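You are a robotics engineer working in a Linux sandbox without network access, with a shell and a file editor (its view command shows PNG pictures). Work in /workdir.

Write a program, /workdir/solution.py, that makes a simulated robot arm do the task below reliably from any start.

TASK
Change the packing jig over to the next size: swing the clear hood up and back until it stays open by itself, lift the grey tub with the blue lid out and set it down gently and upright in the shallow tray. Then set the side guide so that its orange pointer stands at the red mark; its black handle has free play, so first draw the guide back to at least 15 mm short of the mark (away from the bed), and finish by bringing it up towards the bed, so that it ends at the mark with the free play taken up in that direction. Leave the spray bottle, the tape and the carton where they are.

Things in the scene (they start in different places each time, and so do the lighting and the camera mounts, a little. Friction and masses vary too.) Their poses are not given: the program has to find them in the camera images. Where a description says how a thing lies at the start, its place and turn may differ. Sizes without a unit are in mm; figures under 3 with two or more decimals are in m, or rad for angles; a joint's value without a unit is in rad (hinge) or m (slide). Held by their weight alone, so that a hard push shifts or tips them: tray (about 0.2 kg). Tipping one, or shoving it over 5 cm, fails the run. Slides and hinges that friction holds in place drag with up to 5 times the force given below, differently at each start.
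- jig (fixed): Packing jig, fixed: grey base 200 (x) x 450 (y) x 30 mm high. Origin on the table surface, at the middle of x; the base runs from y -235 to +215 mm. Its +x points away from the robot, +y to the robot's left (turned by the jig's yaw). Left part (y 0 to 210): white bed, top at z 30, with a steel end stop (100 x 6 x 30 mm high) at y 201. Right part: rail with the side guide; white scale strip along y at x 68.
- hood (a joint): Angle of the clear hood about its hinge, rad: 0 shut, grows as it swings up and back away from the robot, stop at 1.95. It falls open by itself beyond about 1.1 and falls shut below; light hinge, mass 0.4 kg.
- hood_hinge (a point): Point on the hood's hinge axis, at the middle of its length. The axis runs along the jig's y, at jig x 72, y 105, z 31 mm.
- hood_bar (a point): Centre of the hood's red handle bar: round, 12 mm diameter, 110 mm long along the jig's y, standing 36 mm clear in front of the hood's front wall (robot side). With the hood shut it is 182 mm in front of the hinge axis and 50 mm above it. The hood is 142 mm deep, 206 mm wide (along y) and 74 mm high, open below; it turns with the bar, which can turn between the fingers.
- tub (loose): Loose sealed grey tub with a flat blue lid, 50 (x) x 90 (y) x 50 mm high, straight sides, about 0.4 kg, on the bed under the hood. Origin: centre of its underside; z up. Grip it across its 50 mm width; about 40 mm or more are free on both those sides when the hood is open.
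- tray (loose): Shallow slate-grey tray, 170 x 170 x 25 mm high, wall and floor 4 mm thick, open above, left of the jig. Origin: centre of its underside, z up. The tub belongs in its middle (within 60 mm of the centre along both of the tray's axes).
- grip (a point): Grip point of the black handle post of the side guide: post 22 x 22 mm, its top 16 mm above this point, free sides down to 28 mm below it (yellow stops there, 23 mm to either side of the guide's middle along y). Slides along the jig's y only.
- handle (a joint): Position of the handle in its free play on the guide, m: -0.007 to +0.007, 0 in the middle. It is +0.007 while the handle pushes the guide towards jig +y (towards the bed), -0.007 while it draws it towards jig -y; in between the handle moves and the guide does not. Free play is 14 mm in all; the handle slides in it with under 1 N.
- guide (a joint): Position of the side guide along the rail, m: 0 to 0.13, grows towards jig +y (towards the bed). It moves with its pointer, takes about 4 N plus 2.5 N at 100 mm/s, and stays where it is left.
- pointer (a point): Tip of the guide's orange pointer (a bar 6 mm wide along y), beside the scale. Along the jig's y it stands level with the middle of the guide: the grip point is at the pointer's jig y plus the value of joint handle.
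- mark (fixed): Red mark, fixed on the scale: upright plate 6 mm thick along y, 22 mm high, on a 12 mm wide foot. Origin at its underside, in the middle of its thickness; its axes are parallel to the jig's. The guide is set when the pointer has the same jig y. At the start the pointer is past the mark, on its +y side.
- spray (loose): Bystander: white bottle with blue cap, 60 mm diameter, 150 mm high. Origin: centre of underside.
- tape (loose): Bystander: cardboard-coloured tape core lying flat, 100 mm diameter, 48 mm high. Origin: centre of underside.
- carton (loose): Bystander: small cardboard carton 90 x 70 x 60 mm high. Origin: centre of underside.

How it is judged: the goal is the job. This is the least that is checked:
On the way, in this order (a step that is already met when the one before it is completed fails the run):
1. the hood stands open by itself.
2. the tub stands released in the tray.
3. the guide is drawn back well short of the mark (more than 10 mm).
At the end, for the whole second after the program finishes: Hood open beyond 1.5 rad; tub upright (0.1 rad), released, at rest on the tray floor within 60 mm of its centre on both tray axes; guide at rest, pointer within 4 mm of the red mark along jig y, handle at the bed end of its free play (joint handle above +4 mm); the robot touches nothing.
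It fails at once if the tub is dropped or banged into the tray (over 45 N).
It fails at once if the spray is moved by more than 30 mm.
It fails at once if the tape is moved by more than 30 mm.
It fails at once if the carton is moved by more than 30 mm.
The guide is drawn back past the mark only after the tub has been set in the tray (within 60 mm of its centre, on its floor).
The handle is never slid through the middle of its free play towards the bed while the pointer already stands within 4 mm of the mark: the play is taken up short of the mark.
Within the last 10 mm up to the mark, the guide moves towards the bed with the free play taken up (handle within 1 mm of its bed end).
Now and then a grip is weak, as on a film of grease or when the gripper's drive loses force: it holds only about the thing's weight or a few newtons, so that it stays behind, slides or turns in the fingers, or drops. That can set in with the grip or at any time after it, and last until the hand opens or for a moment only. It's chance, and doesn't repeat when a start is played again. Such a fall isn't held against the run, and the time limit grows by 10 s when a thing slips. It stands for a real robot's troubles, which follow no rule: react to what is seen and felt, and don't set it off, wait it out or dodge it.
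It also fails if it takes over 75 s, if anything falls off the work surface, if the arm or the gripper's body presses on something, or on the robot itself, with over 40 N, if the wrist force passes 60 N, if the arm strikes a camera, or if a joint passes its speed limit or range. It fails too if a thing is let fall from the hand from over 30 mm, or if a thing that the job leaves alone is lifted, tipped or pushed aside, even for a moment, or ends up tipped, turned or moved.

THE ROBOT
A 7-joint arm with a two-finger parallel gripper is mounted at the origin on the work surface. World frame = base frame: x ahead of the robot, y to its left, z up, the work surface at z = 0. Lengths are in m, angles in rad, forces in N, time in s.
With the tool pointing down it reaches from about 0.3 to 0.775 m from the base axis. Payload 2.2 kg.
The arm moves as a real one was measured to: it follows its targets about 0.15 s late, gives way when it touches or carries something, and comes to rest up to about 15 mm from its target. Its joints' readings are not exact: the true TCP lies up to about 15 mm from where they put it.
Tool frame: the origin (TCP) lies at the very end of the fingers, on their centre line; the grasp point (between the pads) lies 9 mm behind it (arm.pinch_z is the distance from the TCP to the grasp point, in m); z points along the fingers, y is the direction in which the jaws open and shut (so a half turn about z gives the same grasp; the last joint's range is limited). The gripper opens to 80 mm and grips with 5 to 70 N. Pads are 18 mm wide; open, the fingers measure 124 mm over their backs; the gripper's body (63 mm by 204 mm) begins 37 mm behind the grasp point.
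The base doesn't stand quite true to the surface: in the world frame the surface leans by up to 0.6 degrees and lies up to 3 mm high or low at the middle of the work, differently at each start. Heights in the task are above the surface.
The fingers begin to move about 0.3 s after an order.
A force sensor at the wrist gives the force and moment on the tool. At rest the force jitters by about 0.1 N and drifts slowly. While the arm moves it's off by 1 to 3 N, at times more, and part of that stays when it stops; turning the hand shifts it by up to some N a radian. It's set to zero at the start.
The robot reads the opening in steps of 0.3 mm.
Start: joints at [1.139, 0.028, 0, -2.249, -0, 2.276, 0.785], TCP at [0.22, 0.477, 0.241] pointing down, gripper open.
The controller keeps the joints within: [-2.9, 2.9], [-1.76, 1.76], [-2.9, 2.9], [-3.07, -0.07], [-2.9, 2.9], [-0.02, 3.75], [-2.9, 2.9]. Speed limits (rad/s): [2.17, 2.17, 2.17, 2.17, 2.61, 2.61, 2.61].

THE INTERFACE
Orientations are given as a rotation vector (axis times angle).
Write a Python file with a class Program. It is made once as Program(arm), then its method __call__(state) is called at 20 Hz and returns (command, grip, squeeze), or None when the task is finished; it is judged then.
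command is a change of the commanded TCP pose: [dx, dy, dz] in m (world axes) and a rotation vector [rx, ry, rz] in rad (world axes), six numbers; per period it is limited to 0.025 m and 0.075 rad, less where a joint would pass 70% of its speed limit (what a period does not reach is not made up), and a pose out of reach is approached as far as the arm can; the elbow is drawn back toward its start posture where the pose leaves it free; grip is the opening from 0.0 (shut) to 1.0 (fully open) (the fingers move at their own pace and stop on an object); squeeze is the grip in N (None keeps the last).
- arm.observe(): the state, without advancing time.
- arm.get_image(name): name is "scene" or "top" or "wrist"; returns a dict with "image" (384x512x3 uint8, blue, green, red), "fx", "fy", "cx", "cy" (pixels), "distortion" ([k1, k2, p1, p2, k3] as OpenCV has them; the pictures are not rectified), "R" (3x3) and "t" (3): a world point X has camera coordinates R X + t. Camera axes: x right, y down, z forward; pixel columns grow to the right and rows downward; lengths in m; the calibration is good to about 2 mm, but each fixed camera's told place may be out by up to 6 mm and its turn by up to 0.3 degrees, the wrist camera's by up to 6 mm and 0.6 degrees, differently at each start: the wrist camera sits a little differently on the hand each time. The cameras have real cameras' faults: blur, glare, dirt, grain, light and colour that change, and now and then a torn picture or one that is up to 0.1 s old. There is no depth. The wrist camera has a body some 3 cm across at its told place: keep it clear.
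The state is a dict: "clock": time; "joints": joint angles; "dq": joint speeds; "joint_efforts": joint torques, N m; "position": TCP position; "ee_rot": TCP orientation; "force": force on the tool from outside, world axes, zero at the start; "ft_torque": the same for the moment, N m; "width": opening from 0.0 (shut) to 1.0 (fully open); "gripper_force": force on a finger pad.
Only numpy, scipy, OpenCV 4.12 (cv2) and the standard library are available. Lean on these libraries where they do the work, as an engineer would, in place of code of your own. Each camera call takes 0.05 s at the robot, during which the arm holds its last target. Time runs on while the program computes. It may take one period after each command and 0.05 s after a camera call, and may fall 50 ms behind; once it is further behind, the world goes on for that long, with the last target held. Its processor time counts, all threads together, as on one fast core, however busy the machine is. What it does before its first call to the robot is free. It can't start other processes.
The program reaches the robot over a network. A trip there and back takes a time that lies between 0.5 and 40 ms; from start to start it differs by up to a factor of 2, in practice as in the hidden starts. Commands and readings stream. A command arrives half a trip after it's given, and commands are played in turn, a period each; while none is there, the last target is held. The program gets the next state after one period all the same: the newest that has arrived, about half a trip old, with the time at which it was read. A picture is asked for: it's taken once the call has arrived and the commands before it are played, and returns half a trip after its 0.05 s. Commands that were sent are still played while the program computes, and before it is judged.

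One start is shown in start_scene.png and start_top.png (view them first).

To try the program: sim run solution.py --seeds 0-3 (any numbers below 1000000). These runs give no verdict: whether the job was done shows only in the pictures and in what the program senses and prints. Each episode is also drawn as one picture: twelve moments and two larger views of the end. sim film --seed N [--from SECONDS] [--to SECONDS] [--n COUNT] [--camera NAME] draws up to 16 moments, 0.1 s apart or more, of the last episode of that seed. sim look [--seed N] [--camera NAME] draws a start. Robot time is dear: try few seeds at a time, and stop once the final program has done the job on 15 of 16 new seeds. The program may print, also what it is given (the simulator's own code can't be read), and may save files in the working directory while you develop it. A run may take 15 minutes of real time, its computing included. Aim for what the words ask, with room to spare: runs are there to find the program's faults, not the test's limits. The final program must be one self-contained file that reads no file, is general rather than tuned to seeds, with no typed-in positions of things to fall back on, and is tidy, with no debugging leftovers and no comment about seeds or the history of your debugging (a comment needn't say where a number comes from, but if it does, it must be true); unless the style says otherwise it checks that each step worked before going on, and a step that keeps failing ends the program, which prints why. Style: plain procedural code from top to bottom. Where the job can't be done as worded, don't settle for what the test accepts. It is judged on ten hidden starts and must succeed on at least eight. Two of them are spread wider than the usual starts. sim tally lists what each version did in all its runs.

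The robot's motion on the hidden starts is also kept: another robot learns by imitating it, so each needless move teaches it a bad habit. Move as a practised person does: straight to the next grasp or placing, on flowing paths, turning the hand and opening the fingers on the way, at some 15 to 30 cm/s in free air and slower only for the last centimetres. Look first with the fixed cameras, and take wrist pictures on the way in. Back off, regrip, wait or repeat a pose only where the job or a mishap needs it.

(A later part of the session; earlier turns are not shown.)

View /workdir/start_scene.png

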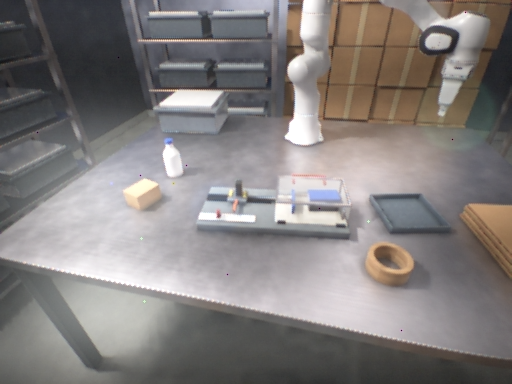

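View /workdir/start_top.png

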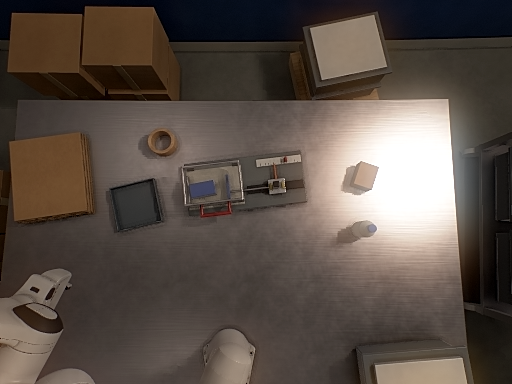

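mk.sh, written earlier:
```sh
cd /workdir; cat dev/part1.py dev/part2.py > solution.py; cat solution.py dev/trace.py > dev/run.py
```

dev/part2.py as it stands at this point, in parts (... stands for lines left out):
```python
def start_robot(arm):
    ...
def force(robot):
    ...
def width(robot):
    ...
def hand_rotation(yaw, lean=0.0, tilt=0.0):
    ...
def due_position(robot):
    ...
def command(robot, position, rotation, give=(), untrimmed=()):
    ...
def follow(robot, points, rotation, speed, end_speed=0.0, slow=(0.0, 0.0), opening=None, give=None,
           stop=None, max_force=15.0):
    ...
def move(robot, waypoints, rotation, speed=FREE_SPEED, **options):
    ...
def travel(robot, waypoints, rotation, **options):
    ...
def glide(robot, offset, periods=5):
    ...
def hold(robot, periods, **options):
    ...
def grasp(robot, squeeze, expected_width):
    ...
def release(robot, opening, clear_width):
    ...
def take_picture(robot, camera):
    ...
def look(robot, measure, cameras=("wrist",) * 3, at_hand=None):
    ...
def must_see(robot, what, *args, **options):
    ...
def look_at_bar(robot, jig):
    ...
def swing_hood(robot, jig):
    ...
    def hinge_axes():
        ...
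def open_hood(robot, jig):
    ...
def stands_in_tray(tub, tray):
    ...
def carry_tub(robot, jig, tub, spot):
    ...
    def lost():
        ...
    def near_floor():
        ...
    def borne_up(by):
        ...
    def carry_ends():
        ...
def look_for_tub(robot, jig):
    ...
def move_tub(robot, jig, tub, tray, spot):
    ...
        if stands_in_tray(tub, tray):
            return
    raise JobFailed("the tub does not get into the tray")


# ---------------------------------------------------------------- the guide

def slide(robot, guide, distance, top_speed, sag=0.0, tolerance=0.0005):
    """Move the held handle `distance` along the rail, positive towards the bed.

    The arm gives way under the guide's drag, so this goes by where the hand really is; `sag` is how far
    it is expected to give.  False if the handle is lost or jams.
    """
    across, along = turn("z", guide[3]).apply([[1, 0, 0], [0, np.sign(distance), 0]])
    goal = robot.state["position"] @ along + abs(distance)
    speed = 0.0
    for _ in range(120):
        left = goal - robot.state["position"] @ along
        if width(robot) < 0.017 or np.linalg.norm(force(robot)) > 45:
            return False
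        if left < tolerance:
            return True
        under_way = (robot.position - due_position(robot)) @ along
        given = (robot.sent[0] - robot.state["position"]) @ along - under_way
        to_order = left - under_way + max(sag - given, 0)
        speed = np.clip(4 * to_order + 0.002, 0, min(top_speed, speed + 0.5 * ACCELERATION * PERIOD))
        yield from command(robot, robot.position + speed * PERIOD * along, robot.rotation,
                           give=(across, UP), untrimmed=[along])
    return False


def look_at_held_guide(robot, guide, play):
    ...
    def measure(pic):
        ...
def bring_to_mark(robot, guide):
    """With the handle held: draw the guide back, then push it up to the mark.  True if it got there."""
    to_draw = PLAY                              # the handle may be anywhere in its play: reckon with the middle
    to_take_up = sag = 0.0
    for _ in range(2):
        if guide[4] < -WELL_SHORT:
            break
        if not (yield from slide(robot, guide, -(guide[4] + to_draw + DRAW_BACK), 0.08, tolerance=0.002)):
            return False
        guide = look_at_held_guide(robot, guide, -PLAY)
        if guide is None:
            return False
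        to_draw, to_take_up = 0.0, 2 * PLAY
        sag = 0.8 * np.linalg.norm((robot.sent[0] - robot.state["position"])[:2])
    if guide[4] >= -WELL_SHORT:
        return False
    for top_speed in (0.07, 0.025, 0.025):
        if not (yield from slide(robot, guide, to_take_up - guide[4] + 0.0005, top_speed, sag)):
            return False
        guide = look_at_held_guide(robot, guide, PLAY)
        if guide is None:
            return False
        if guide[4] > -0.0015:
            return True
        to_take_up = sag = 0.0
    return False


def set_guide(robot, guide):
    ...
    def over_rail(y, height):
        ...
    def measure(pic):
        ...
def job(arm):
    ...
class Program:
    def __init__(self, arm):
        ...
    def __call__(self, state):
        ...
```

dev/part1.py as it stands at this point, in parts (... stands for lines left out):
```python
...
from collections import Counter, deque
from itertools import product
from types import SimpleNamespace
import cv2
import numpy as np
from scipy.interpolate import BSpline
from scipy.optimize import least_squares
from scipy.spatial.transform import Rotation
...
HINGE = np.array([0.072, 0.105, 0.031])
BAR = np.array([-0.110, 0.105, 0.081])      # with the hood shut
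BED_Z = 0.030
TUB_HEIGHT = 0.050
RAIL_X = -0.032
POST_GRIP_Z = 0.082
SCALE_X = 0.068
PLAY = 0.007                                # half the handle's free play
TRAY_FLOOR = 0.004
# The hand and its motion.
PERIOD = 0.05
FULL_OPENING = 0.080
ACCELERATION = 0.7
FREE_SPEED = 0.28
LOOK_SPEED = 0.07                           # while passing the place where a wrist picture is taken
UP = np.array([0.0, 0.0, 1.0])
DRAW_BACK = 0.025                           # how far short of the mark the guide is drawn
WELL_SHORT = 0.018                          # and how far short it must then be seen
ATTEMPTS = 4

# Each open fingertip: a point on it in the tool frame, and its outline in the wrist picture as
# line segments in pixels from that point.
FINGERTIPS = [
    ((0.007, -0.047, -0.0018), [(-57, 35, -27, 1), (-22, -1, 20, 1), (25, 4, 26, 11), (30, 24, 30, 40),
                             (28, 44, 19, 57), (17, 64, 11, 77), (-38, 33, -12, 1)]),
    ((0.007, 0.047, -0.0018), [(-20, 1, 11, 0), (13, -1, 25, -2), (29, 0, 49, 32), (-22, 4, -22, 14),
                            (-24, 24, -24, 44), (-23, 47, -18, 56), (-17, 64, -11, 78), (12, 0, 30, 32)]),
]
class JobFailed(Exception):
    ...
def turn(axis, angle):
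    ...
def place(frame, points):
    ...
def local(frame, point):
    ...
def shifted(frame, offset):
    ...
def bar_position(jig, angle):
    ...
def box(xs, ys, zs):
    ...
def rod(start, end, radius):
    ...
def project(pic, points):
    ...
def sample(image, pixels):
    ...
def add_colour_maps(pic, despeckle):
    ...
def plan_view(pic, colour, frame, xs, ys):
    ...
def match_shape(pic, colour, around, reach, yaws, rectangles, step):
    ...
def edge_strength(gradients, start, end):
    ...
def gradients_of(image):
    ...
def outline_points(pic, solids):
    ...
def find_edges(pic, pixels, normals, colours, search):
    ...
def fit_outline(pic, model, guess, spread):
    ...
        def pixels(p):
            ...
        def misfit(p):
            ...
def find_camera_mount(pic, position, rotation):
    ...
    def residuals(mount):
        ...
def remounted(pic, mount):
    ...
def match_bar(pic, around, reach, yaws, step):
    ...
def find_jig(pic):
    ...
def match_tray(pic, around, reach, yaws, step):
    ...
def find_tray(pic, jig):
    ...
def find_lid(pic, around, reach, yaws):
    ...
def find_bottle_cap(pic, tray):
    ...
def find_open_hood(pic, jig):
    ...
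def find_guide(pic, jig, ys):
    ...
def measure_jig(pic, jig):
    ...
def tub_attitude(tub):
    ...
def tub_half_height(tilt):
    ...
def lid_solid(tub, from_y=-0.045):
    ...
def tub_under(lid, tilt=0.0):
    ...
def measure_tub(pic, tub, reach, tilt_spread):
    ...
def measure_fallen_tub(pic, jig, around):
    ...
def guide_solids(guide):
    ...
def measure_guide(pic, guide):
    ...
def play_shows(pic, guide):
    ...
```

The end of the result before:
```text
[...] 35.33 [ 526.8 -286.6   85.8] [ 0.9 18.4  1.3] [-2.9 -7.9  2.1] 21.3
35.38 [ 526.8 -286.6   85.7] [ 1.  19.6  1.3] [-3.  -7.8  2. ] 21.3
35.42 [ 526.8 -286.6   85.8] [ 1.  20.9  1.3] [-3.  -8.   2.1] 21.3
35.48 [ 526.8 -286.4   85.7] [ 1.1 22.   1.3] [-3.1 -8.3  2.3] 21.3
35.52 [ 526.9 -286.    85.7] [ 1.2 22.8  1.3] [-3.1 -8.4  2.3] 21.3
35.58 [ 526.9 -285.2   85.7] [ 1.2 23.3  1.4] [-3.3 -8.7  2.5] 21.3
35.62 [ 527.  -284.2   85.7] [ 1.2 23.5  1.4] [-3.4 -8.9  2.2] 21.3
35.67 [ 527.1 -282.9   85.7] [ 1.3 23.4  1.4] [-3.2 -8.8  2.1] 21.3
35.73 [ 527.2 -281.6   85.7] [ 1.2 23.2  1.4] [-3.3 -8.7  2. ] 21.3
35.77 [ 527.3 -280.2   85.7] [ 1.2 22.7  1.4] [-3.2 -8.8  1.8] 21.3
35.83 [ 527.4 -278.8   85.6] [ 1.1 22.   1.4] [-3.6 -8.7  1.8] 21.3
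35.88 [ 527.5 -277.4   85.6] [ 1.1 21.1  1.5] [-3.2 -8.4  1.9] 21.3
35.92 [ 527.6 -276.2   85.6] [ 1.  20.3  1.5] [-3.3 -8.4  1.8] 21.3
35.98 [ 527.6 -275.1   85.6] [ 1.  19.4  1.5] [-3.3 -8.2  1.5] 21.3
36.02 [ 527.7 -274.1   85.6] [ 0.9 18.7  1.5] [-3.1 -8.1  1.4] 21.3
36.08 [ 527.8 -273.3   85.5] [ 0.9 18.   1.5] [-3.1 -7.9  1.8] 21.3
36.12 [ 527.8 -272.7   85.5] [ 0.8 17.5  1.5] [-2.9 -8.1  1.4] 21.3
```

```bash
cd /workdir && cat dev/t1.py | head -30; cat > /tmp/a.py <<'EOF'
import pickle,numpy as np,glob,os
np.set_printoptions(precision=1,suppress=True,linewidth=250)
for f in sorted(glob.glob('data/r_*.pkl'))[-22:]:
    L=pickle.load(open(f,'rb'))
    ev=[(L['pics'][e[0]][0],e[3]) for e in L['events'] if e[1]=='measure_guide']
    if len(ev)<2: continue
    g0=ev[0][1]; al=-np.array([-np.sin(g0[3]),np.cos(g0[3]),0])
    t1,g1=next((e for e in ev if e[0]>ev[0][0]+1),ev[-1])
    T=[t for t in L['ticks'] if ev[0][0]<t[0]['clock']<=t1 and t[4]==0 and t[0]['width']*.08<.0225]
    if not T: continue
    s=np.array([t[0]['position']@al for t in T]); s-=s[0]
    F=np.array([-(t[0]['force']-t[5])@al for t in T])
    free=s[-1]-(g0[4]-g1[4])
    j=[e[3] for e in L['events'] if e[1]=='measure_jig'][-1]
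    my=(g1[:2]-j[:2])@np.array([-np.sin(j[3]),np.cos(j[3])])
    m=s<0.02
    print(f[-10:-4],'mark y %.0f gap %.0f -> %.1f free %.1f'%(my*1e3,g0[4]*1e3,g1[4]*1e3,free*1e3),' '.join('%.1f:%.1f'%(a*1e3,b) for a,b in zip(s[m],F[m])))
EOF
python3 /tmp/a.py
```

```text
from u import *
from part1 import *
ds=load(); d0=ds[0]
tops=[d['top'] for d in ds]+[dict(ds[8]['top'],image=cv2.imread(f)) for f in sorted(glob.glob('looks/top*'))]
np.set_printoptions(precision=2,suppress=True,linewidth=200)
C=[]
for p in tops:
    add_colour_maps(p,False); j,c=find_jig(p); tr,c2=find_tray(p,j); cap,c3=find_bottle_cap(p,tr)
    C.append([c,c2,find_lid(p,shifted(j,[0,.11,.08]),(.06,.07),(-.12,0,.12))[1],find_guide(p,j,np.arange(-.23,-.06,.001))[1],find_open_hood(p,j)[1]])
    if c3>.3: print('cap',round(c3,2),cap[:2]-tr[:2])
print(np.min(C,0),np.median(C,0),np.max(C,0))
print('scene: open-hood confidence with the hood shut',np.array([find_open_hood(add_colour_maps(d['scene'],False),find_jig(d['top'])[0])[1] for d in ds]))
ws=[d['wrist'] for d in ds]+[dict(d0['wrist'],image=cv2.imread(f)) for f in sorted(glob.glob('looks/wrist*'))]
st=d0['st']; print(np.sort([find_camera_mount(add_colour_maps(p,True),st['position'],Rot.from_rotvec(st['ee_rot']))[1] for p in ws])[:5])
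for f in sorted(glob.glob('data/s_*.pkl')):
    S=pickle.load(open(f,'rb')); j0=find_jig(add_colour_maps(S['pics'][0][1],False))[0]
    print([(round(j[2]*1e3),round(float(c),2)) for j,c in (measure_jig(add_colour_maps(p,True),j0) for a,p,b in S['pics'][1:]) if c<.85 or j[2]<.005])
880111 mark y -170 gap 0 -> -24.4 free 56.0 0.0:0.7 0.4:0.2 0.7:0.2 0.7:0.2 0.7:0.5 0.9:0.7 1.5:0.9 2.7:1.2 4.9:1.4 8.3:1.7 11.9:6.8 12.9:8.9 13.3:10.1 14.4:11.2 16.5:11.2 19.5:11.8
965750 mark y -168 gap 51 -> -24.0 free 5.8 0.0:-0.0 0.1:0.7 0.8:-0.2 0.8:-0.4 0.9:0.4 1.2:0.6 1.8:0.8 3.3:0.9 5.8:1.1 9.1:10.0 9.5:10.2 9.8:12.2 10.5:12.6 11.8:13.3 14.1:13.8 17.2:13.8
967894 mark y -171 gap 0 -> -27.5 free 60.7 0.0:1.5 0.5:0.2 0.6:0.1 0.7:0.6 0.8:0.6 1.0:0.7 1.6:1.1 2.8:1.5 5.1:1.4 8.4:1.7 11.9:9.4 12.3:9.4 12.5:12.3 12.9:13.6 14.1:13.7 16.5:14.2 19.8:14.6
968146 mark y -170 gap 0 -> -18.9 free 62.6 0.0:1.3 0.4:0.5 0.5:0.6 0.5:0.7 0.7:0.6 1.0:0.8 1.4:1.3 2.6:1.5 4.8:1.8 8.0:1.2 12.1:1.5 15.6:6.2 18.0:6.8
969842 mark y -162 gap 0 -> -24.5 free 41.4 0.0:1.1 0.4:0.2 0.5:0.1 0.5:0.4 0.7:0.4 1.0:0.6 1.8:0.8 3.3:0.7 5.8:1.0 9.3:1.1 13.5:10.7 14.6:9.1 14.7:11.4 15.0:12.6 16.0:13.1 18.2:13.8
237651 mark y -153 gap 28 -> 28.6 free 22.4 0.0:0.0 0.1:0.3 0.2:0.4 0.2:0.4 0.3:0.6 0.6:0.7 1.4:0.8 3.0:1.1 5.4:0.8 8.1:5.9 9.7:6.6 11.4:7.1 14.0:6.8 17.7:6.3
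411734 mark y -169 gap 43 -> -29.5 free 2.7 0.0:0.2 0.2:0.2 0.4:0.2 0.5:0.3 0.6:0.6 0.9:0.6 1.6:0.9 2.9:1.2 4.5:6.9 5.3:7.2 6.5:7.8 8.6:8.5 11.7:8.6 15.5:8.5 19.5:8.5
442421 mark y -153 gap 19 -> -26.7 free 9.9 0.0:1.1 0.2:-0.0 0.2:0.2 0.2:0.3 0.2:0.3 0.4:0.6 0.9:0.6 1.8:0.8 3.4:1.0 6.1:0.6 9.8:0.0 12.9:9.7 13.9:10.3 14.8:10.8 16.2:11.3 18.4:11.3
477778 mark y -168 gap 42 -> -29.0 free 3.4 0.0:0.4 0.2:0.5 0.4:0.6 0.5:0.6 0.7:1.0 1.1:1.0 1.8:1.1 3.1:1.5 4.5:7.1 5.2:7.4 6.4:8.1 8.6:8.8 11.7:9.4 15.5:9.0 19.6:9.3
664364 mark y -149 gap 50 -> -24.7 free 2.3 0.0:0.8 0.3:0.3 0.5:0.1 0.5:0.3 0.7:0.3 1.0:0.6 1.6:0.6 2.7:1.2 4.3:7.7 4.5:10.1 4.9:11.1 6.0:11.5 7.9:12.4 10.7:12.5 14.2:12.5 18.1:12.1
664379 mark y -180 gap 59 -> -27.5 free 0.6 0.0:0.8 0.3:0.6 0.5:0.6 0.7:0.6 0.9:0.5 1.3:0.6 1.9:0.8 2.3:4.1 2.5:7.0 3.3:7.5 4.8:8.4 7.4:8.6 10.8:8.6 14.8:9.1 19.2:9.4
664463 mark y -148 gap 32 -> -24.4 free 3.7 0.0:0.6 0.1:0.5 0.2:0.4 0.3:0.4 0.5:0.4 0.8:0.6 1.6:0.8 3.1:0.9 5.6:10.3 6.0:11.2 6.3:12.4 6.9:13.1 8.2:13.4 10.4:14.0 13.4:14.2 17.0:13.8
666919 mark y -152 gap 23 -> -16.8 free 5.9 0.0:0.7 0.2:0.4 0.4:0.3 0.6:0.5 0.8:0.5 1.2:0.9 1.8:0.9 2.9:1.2 5.0:1.2 7.5:9.5 7.8:11.7 8.1:12.8 9.0:12.9 10.4:13.3 12.8:13.8 16.0:14.2 19.8:14.2
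687469 mark y -176 gap 56 -> -23.8 free 9.4 0.0:0.1 -0.0:1.0 0.4:0.3 0.5:0.5 0.6:0.6 0.7:0.8 1.1:0.9 1.8:0.9 3.2:1.3 5.6:1.2 9.0:1.6 12.1:9.1 12.5:9.4 12.7:11.3 13.6:11.8 15.5:12.3 18.4:12.5
693431 mark y -163 gap 62 -> -36.9 free -1.1 0.0:-0.4 0.1:0.3 0.7:-0.1 0.7:0.5 0.7:0.4 0.8:0.4 1.1:0.7 1.5:4.5 1.7:6.1 1.9:9.2 2.0:12.1 2.4:12.9 3.5:13.6 5.6:14.2 8.6:14.6 12.3:14.7 16.3:14.7
840171 mark y -163 gap 62 -> -30.9 free 0.7 0.0:-0.7 0.1:0.7 0.5:0.1 0.5:0.4 0.6:0.5 0.7:0.4 1.0:0.3 1.5:2.9 1.7:6.1 1.9:9.5 2.1:11.8 2.3:12.9 3.3:14.0 5.4:14.2 8.4:14.4 12.1:15.0 16.2:14.4
841314 mark y -155 gap 52 -> -21.6 free 9.3 0.0:-0.5 0.2:0.1 0.3:0.2 0.5:0.0 0.7:0.4 1.0:0.4 1.5:0.5 2.4:0.9 4.2:0.9 7.0:1.2 10.8:1.5 13.8:6.0 15.8:6.8 18.0:7.5
841497 mark y -171 gap 66 -> -28.3 free 2.0 0.0:0.2 -0.0:0.3 0.1:0.4 0.1:0.4 0.2:0.4 0.3:0.7 0.7:1.1 1.6:1.0 2.2:2.8 2.4:7.2 2.6:10.6 2.9:12.5 3.7:13.5 5.6:14.2 8.5:14.5 12.1:14.9 16.2:14.7
841715 mark y -163 gap 64 -> -26.1 free 4.8 0.0:0.5 0.3:0.1 0.4:0.4 0.5:0.4 0.7:0.7 0.9:0.7 1.4:1.1 2.6:1.0 4.8:1.1 7.9:6.6 10.5:5.2 13.0:6.2 15.9:6.1 19.3:6.3
876892 mark y -185 gap 85 -> 83.8 free 23.0 0.0:0.6 0.3:0.3 0.5:0.3 0.5:0.4 0.6:0.4 0.8:0.6 1.5:0.5 2.6:0.9 4.8:0.7 8.0:0.8 12.1:5.5 14.7:6.6 16.2:7.5 18.0:7.0
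```

```bash
cd /workdir && python3 - <<'EOF'
p='dev/part2.py'; s=open(p).read()
a=s.index('def slide('); b=s.index('        under_way = (robot.position')
s=s[:a]+'''def slide(robot, guide, distance, top_speed, slack=0.0, sag=0.0, tolerance=0.0005):
    """Move the held handle `distance` along the rail, positive towards the bed, or to the rail's end.

    Up to `slack` of free play, felt by the lack of drag, is not counted.  The arm gives way under the
    drag, so this goes by where the hand really is; `sag` is how far it is expected to give.
    False if the handle is lost or will not move.
    """
    across, along = turn("z", guide[3]).apply([[1, 0, 0], [0, np.sign(distance), 0]])
    start, drags = robot.state["position"], deque(maxlen=6)
    speed = idle = 0.0
    for _ in range(120):
        gone, drag = (robot.state["position"] - start) @ along, -force(robot) @ along
        if drag < 3.0:
            idle = min(gone, slack)
        elif robot.true_speed > 0.02:
            drags.append(drag)
        left = abs(distance) + idle - gone
        at_end = len(drags) > 3 and robot.true_speed < 0.005 and drag > np.median(drags) + 3.0
        if width(robot) < 0.017 or np.linalg.norm(force(robot)) > 45:
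            return False
        if left < tolerance or at_end:
            return True
'''+s[b:]
s=s.replace('''    to_draw = PLAY                              # the handle may be anywhere in its play: reckon with the middle
''','')
s=s.replace("slide(robot, guide, -(guide[4] + to_draw + DRAW_BACK), 0.08, tolerance=0.002)","slide(robot, guide, -DRAW_BACK - guide[4], 0.08, slack=2 * PLAY, tolerance=0.002)")
s=s.replace("to_draw, to_take_up = 0.0, 2 * PLAY","to_take_up = 2 * PLAY")
s=s.replace("to_take_up - guide[4] + 0.0005, top_speed, sag)","to_take_up - guide[4] + 0.0002, top_speed, sag=sag)")
open(p,'w').write(s)
p='dev/part1.py'; s=open(p).read()
s=s.replace("DRAW_BACK = 0.025 ","DRAW_BACK = 0.023 ").replace("WELL_SHORT = 0.018 ","WELL_SHORT = 0.017 ")
open(p,'w').write(s)
EOF
sh dev/mk.sh
sed 's/^DRAW_BACK = 0.023/DRAW_BACK = 0.035/' dev/run.py > dev/f_end.py
sim run dev/run.py --seeds 29; sim run dev/f_end.py --seeds 29
```

```text
seed 29: ran (23.93 s)
  peaks (forces smoothed over 0.04 s; joint_speed as a share of its limit): {'wrist_N': 13.41, 'joint_speed': 0.51}
  printed:
    2.47 measure_jig [ 568.5 -105.8    7.4  -81. ] c=0.84 red=0.84 warm=0.92
    2.56 measure_jig [ 569.2 -105.8    6.5  -74.4] c=0.91 red=0.91 warm=0.80
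    4.15 grasp True err [-1.   0.5  0.9] F [-3.6 -0.8  6.9] w 11.1
    6.95 find_open_hood [759.6 -10.7 190.3 -74.4] c=0.88 
    8.34 measure_tub [560.5  37.6  61.5 -58.4  -0.    0. ] c=0.95 blue=0.76
    10.04 grasp True err [-1.4  0.1  1.7] F [-3.5 -0.   5.3] w 49.3
    13.39 measure_tub [517.2 315.6  33.  -66.2  -9.2 -18.6] c=1.05 blue=0.84
    16.19 measure_guide [ 558.9 -291.8    9.8  -66.1   85. ] c=0.89 red=1.00 warm=0.89
    17.68 grasp True err [-0.6  0.7  0.8] F [-2.2  0.5  3.5] w 21.3
    19.68 measure_guide [ 559.1 -288.3   11.9  -77.4  -21.4] c=0.99 red=0.81 warm=0.99
    21.23 measure_guide [ 559.  -287.8   11.6  -77.8   -0.5] c=0.97 red=1.00 warm=0.97
    22.52 measure_guide [ 558.1 -288.9   10.9  -78.1   -0.1] c=0.98 red=1.00 warm=0.98
    Done: the pointer is -0.1 mm from the mark.
    data/r_1799217037384.pkl
seed 29 drawn, picture: /workdir/pics/film_53_29.png
1 run
seed 29: ran (23.98 s)
  peaks (forces smoothed over 0.04 s; joint_speed as a share of its limit): {'wrist_N': 15.03, 'joint_speed': 0.51}
  printed:
    2.47 measure_jig [ 568.5 -105.8    7.4  -81. ] c=0.84 red=0.84 warm=0.92
    2.56 measure_jig [ 569.2 -105.8    6.5  -74.4] c=0.91 red=0.91 warm=0.80
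    4.15 grasp True err [-1.   0.5  0.9] F [-3.6 -0.8  6.9] w 11.1
    6.95 find_open_hood [759.6 -10.7 190.3 -74.4] c=0.88 
    8.34 measure_tub [560.5  37.6  61.5 -58.4  -0.    0. ] c=0.95 blue=0.76
    10.04 grasp True err [-1.4  0.1  1.7] F [-3.5 -0.   5.3] w 49.3
    13.39 measure_tub [517.2 315.6  33.  -66.2  -9.2 -18.6] c=1.05 blue=0.84
    16.19 measure_guide [ 558.9 -291.8    9.8  -66.1   85. ] c=0.89 red=1.00 warm=0.89
    17.68 grasp True err [-0.6  0.7  0.8] F [-2.2  0.5  3.5] w 21.3
    19.73 measure_guide [ 559.1 -288.3   12.1  -78.2  -26.2] c=0.99 red=0.92 warm=0.99
    21.27 measure_guide [ 559.  -287.8   11.7  -76.5   -0.4] c=0.99 red=1.00 warm=0.99
    22.57 measure_guide [ 558.1 -288.9   10.9  -78.7    1.1] c=0.98 red=1.00 warm=0.98
    Done: the pointer is +1.1 mm from the mark.
    data/r_1799217058754.pkl
seed 29 drawn, picture: /workdir/pics/film_54_29.png
1 run
```

```bash
cd /workdir && python3 -m pyflakes solution.py 2>&1 | head; awk 'length>120{print FILENAME": "FNR": "length}' solution.py; wc -l solution.py; python3 - <<'EOF'
import re
s=open('/workdir/solution.py').read()
for n in re.findall(r'^(?:def |class )?([A-Za-z_]+)(?:\(| =)',s,re.M):
    if len(re.findall(r'\b'+n+r'\b',s))<2: print('unused',n)
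EOF
sim run solution.py --seeds 200-203
```

```text
927 solution.py
seed 200: ran (22.98 s)
  peaks (forces smoothed over 0.04 s; joint_speed as a share of its limit): {'wrist_N': 13.42, 'joint_speed': 0.54}
  printed:
    Done: the pointer is +0.8 mm from the mark.
seed 201: ran (22.8 s)
  peaks (forces smoothed over 0.04 s; joint_speed as a share of its limit): {'wrist_N': 16.63, 'joint_speed': 0.52}
  printed:
    Done: the pointer is +0.2 mm from the mark.
seed 202: ran (23.47 s)
  peaks (forces smoothed over 0.04 s; joint_speed as a share of its limit): {'wrist_N': 18.34, 'joint_speed': 0.53}
  printed:
    Done: the pointer is -1.0 mm from the mark.
seed 203: ran (24.18 s)
  peaks (forces smoothed over 0.04 s; joint_speed as a share of its limit): {'wrist_N': 14.37, 'joint_speed': 0.53}
  printed:
    Done: the pointer is -0.6 mm from the mark.
seed 200 drawn, picture: /workdir/pics/film_58_200.png
seed 201 drawn, picture: /workdir/pics/film_58_201.png
seed 202 drawn, picture: /workdir/pics/film_58_202.png
seed 203 drawn, picture: /workdir/pics/film_58_203.png
4 run
```

View /workdir/pics/film_58_202.png

```bash
cd /workdir && sim run solution.py --seeds 204-209
```

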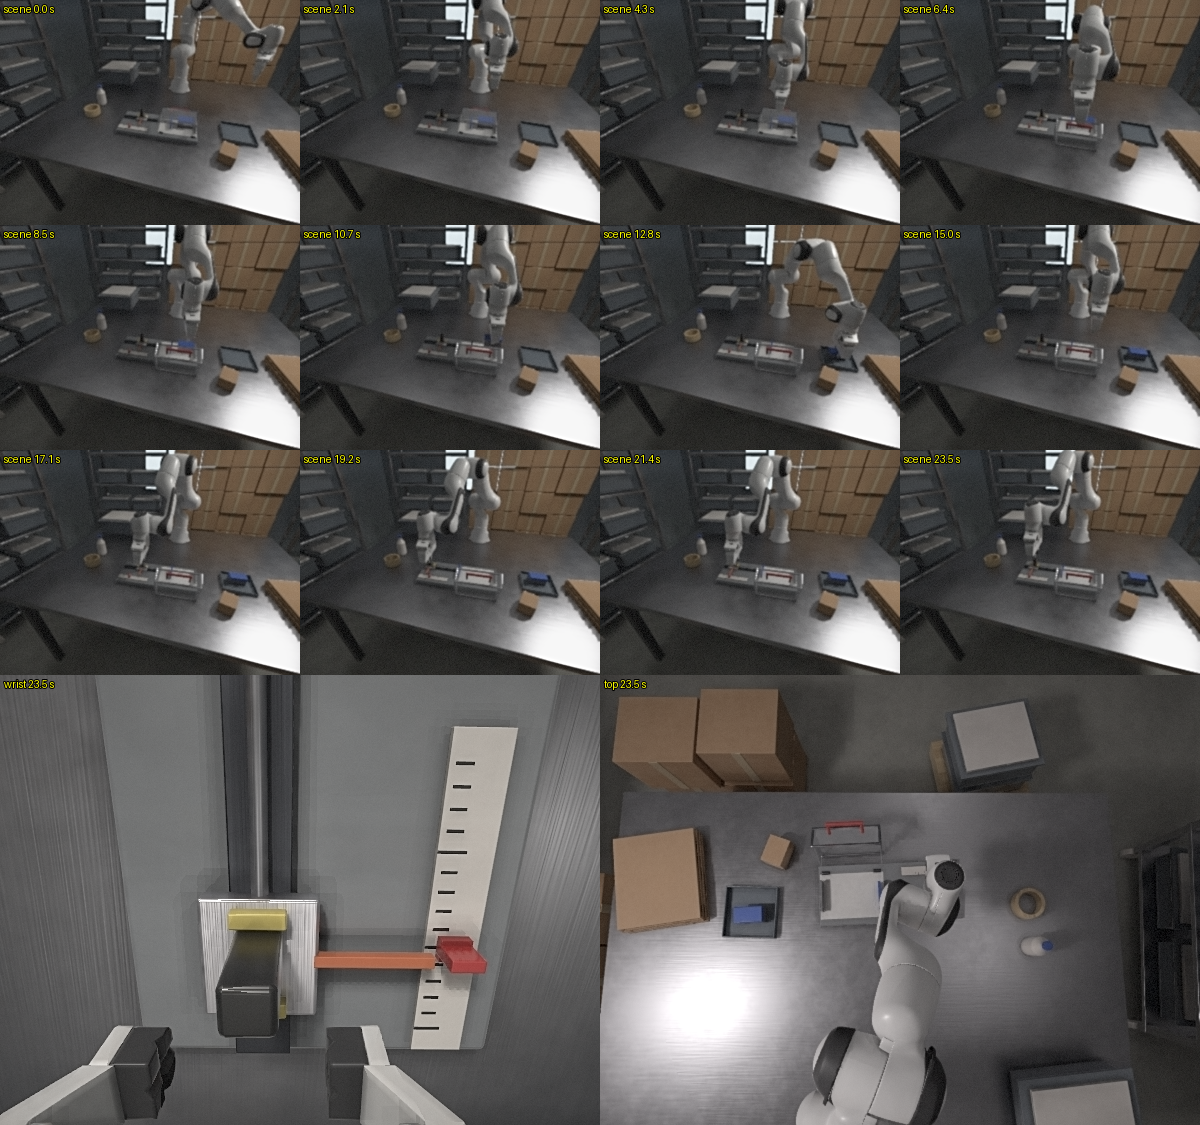

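```text
seed 204: ran (23.12 s)
  peaks (forces smoothed over 0.04 s; joint_speed as a share of its limit): {'wrist_N': 14.55, 'joint_speed': 0.36}
  printed:
    Done: the pointer is -0.8 mm from the mark.
seed 205: ran (24.13 s)
  peaks (forces smoothed over 0.04 s; joint_speed as a share of its limit): {'wrist_N': 18.57, 'joint_speed': 0.53}
  printed:
    Done: the pointer is +1.0 mm from the mark.
seed 206: ran (23.64 s)
  peaks (forces smoothed over 0.04 s; joint_speed as a share of its limit): {'wrist_N': 14.8, 'joint_speed': 0.4}
  printed:
    Done: the pointer is -0.8 mm from the mark.
seed 207: ran (23.43 s)
  peaks (forces smoothed over 0.04 s; joint_speed as a share of its limit): {'wrist_N': 14.27, 'joint_speed': 0.59}
  printed:
    Done: the pointer is -0.1 mm from the mark.
seed 208: ran (23.03 s)
  peaks (forces smoothed over 0.04 s; joint_speed as a share of its limit): {'wrist_N': 13.27, 'joint_speed': 0.59}
  printed:
    Done: the pointer is -0.2 mm from the mark.
seed 209: ran (22.91 s)
  peaks (forces smoothed over 0.04 s; joint_speed as a share of its limit): {'wrist_N': 14.6, 'joint_speed': 0.53}
  printed:
    Done: the pointer is -0.2 mm from the mark.
seed 204 drawn, picture: /workdir/pics/film_64_204.png
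seed 205 drawn, picture: /workdir/pics/film_64_205.png
seed 206 drawn, picture: /workdir/pics/film_64_206.png
seed 207 drawn, picture: /workdir/pics/film_64_207.png
seed 208 drawn, picture: /workdir/pics/film_64_208.png
seed 209 drawn, picture: /workdir/pics/film_64_209.png
6 run
```

```bash
cd /workdir && sim run solution.py --seeds 210-215; python3 - <<'EOF'
import cv2,glob,numpy as np
for k,seeds in enumerate((range(200,208),range(208,216))):
    ims=[]
    for s in seeds:
        im=cv2.imread(sorted(glob.glob(f'pics/film_*_{s}.png'))[-1])[675:]
        im=cv2.resize(im,None,fx=.75,fy=.75,interpolation=cv2.INTER_AREA); cv2.putText(im,str(s),(10,50),0,1,(0,255,255),2); ims.append(im)
    cv2.imwrite(f'pics/ends{k}.png',np.vstack([np.hstack(ims[i:i+2]) for i in range(0,8,2)]))
EOF
sim tally | tail -5
```

View /workdir/pics/ends0.png

View /workdir/pics/ends1.png

```text
seed 210: ran (23.13 s)
  peaks (forces smoothed over 0.04 s; joint_speed as a share of its limit): {'wrist_N': 18.44, 'joint_speed': 0.48}
  printed:
    Done: the pointer is +0.1 mm from the mark.
seed 211: ran (23.34 s)
  peaks (forces smoothed over 0.04 s; joint_speed as a share of its limit): {'wrist_N': 16.0, 'joint_speed': 0.52}
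  printed:
    Done: the pointer is +0.3 mm from the mark.
seed 212: ran (24.23 s)
  peaks (forces smoothed over 0.04 s; joint_speed as a share of its limit): {'wrist_N': 17.65, 'joint_speed': 0.59}
  printed:
    Done: the pointer is +1.0 mm from the mark.
seed 213: ran (23.37 s)
  peaks (forces smoothed over 0.04 s; joint_speed as a share of its limit): {'wrist_N': 13.73, 'joint_speed': 0.58}
  printed:
    Done: the pointer is -0.3 mm from the mark.
seed 214: ran (23.82 s)
  peaks (forces smoothed over 0.04 s; joint_speed as a share of its limit): {'wrist_N': 14.41, 'joint_speed': 0.61}
  printed:
    Done: the pointer is -0.4 mm from the mark.
seed 215: ran (24.63 s)
  peaks (forces smoothed over 0.04 s; joint_speed as a share of its limit): {'wrist_N': 14.57, 'joint_speed': 0.59}
  printed:
    Done: the pointer is -0.0 mm from the mark.
seed 210 drawn, picture: /workdir/pics/film_70_210.png
seed 211 drawn, picture: /workdir/pics/film_70_211.png
seed 212 drawn, picture: /workdir/pics/film_70_212.png
seed 213 drawn, picture: /workdir/pics/film_70_213.png
seed 214 drawn, picture: /workdir/pics/film_70_214.png
seed 215 drawn, picture: /workdir/pics/film_70_215.png
6 run
version 15, dev/run.py: 4 runs, on seeds 24,26-28; peak wrist force 16 N, highest fall 0 mm, largest shift of a thing to be left alone 0 mm
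version 16, dev/f_29.py: 1 runs, on seeds 29; peak wrist force 46 N, highest fall 0 mm, largest shift of a thing to be left alone 0 mm
version 17, dev/run.py: 1 runs, on seeds 29; peak wrist force 13 N, highest fall 0 mm, largest shift of a thing to be left alone 0 mm
version 18, dev/f_end.py: 1 runs, on seeds 29; peak wrist force 15 N, highest fall 0 mm, largest shift of a thing to be left alone 0 mm
version 19, solution.py as it stands: 16 runs, on seeds 200-215; peak wrist force 19 N, highest fall 0 mm, largest shift of a thing to be left alone 0 mm
```

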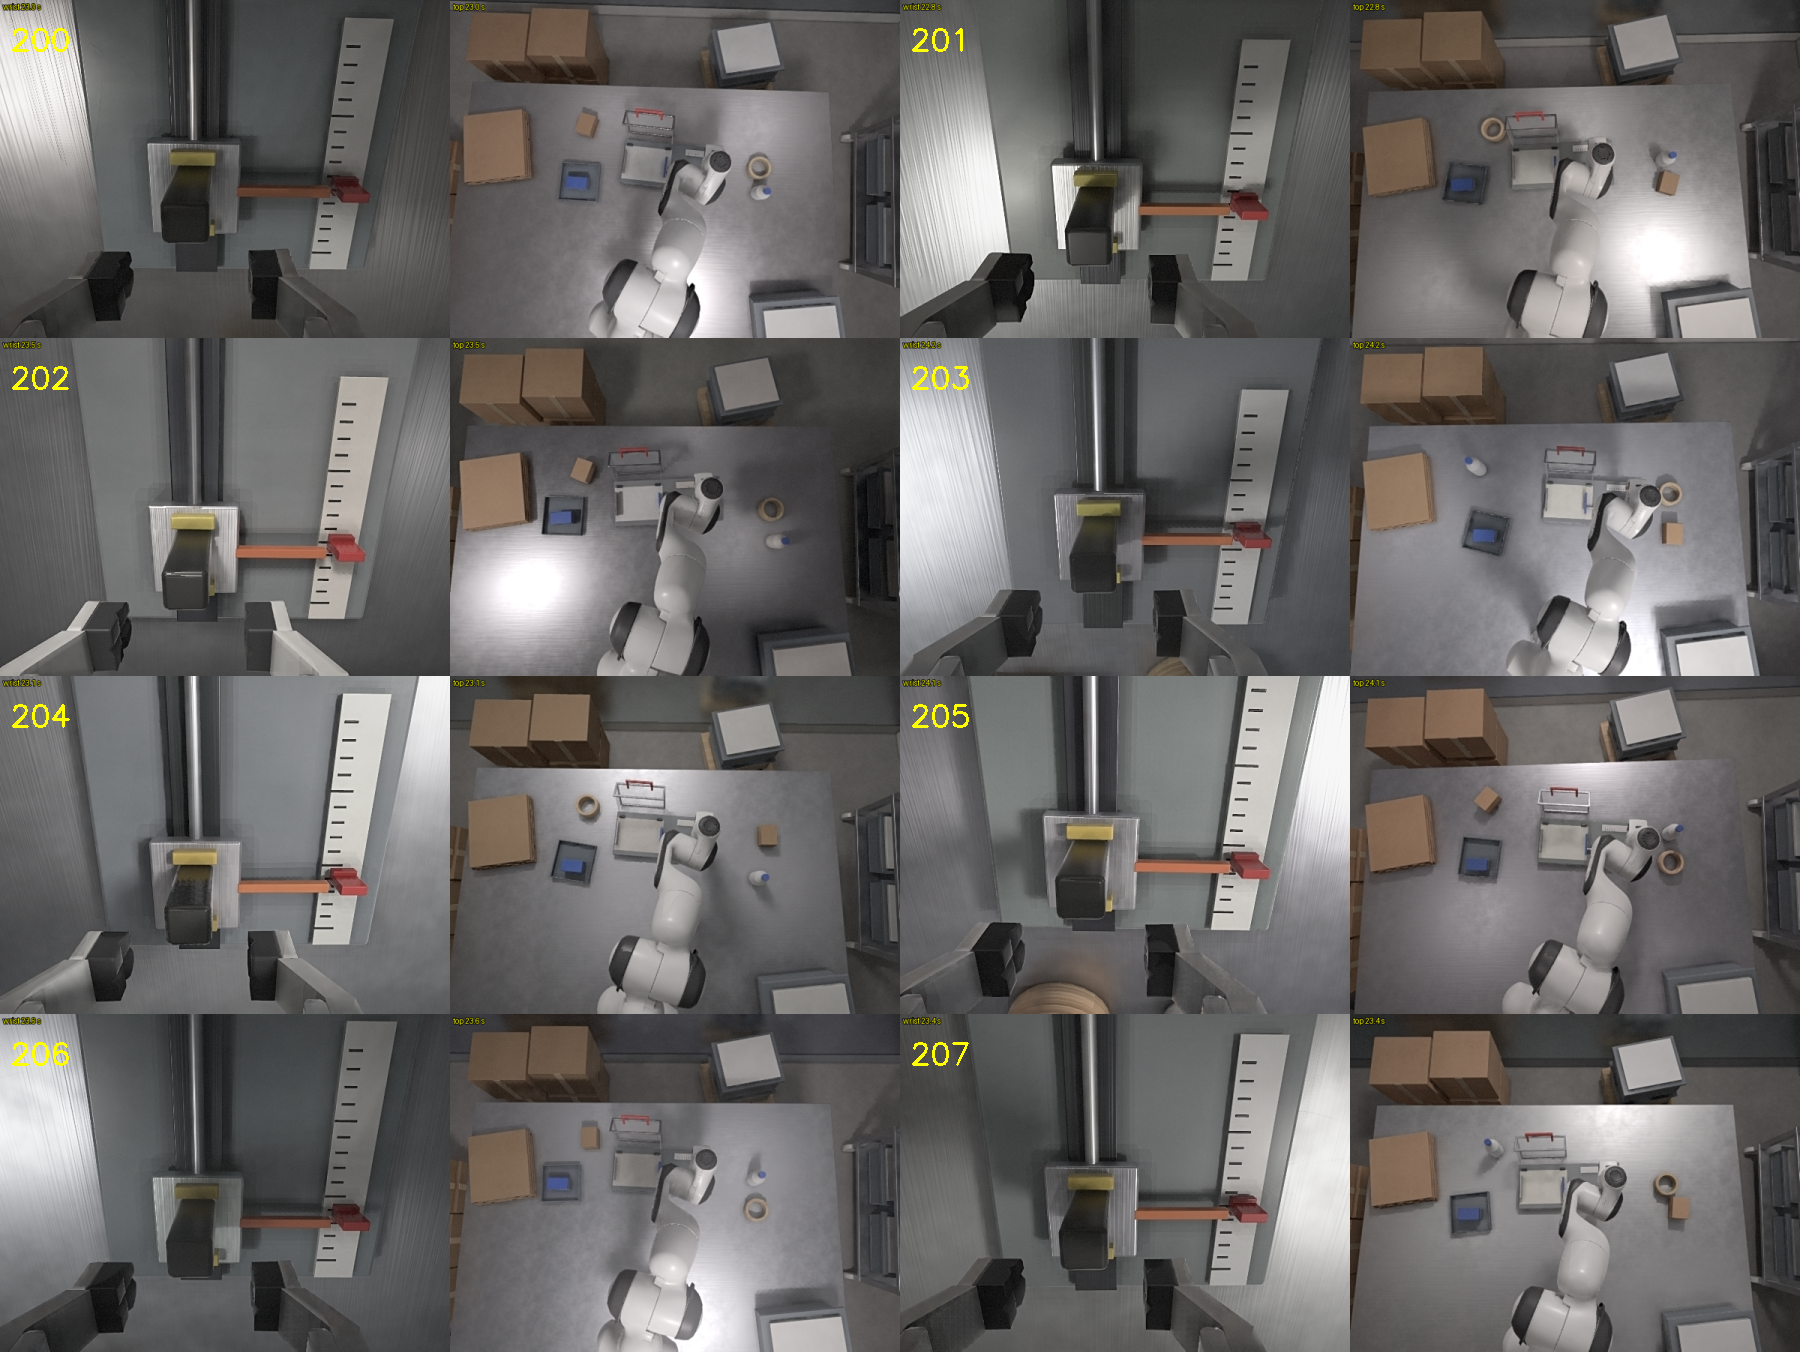

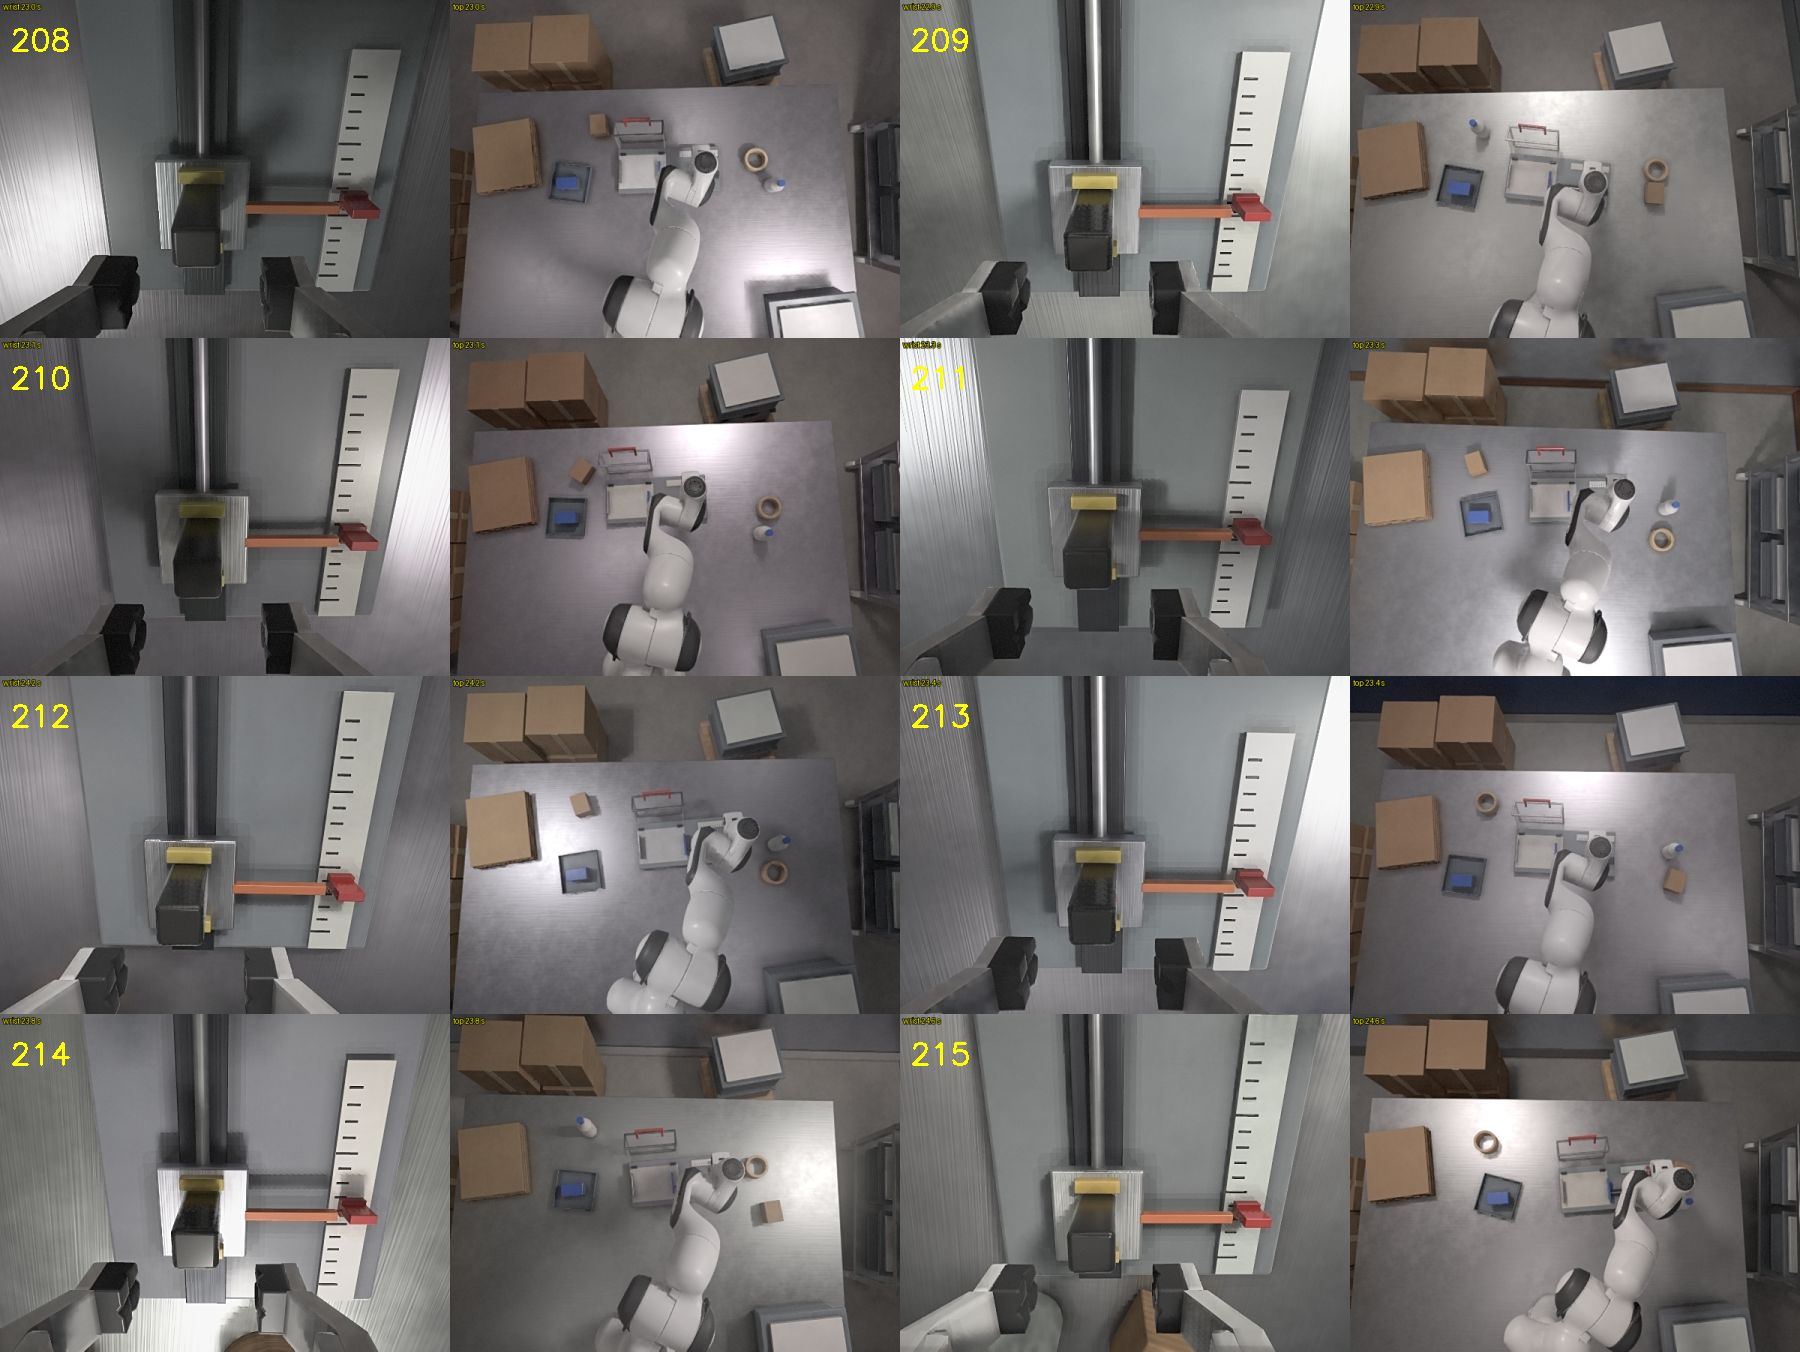

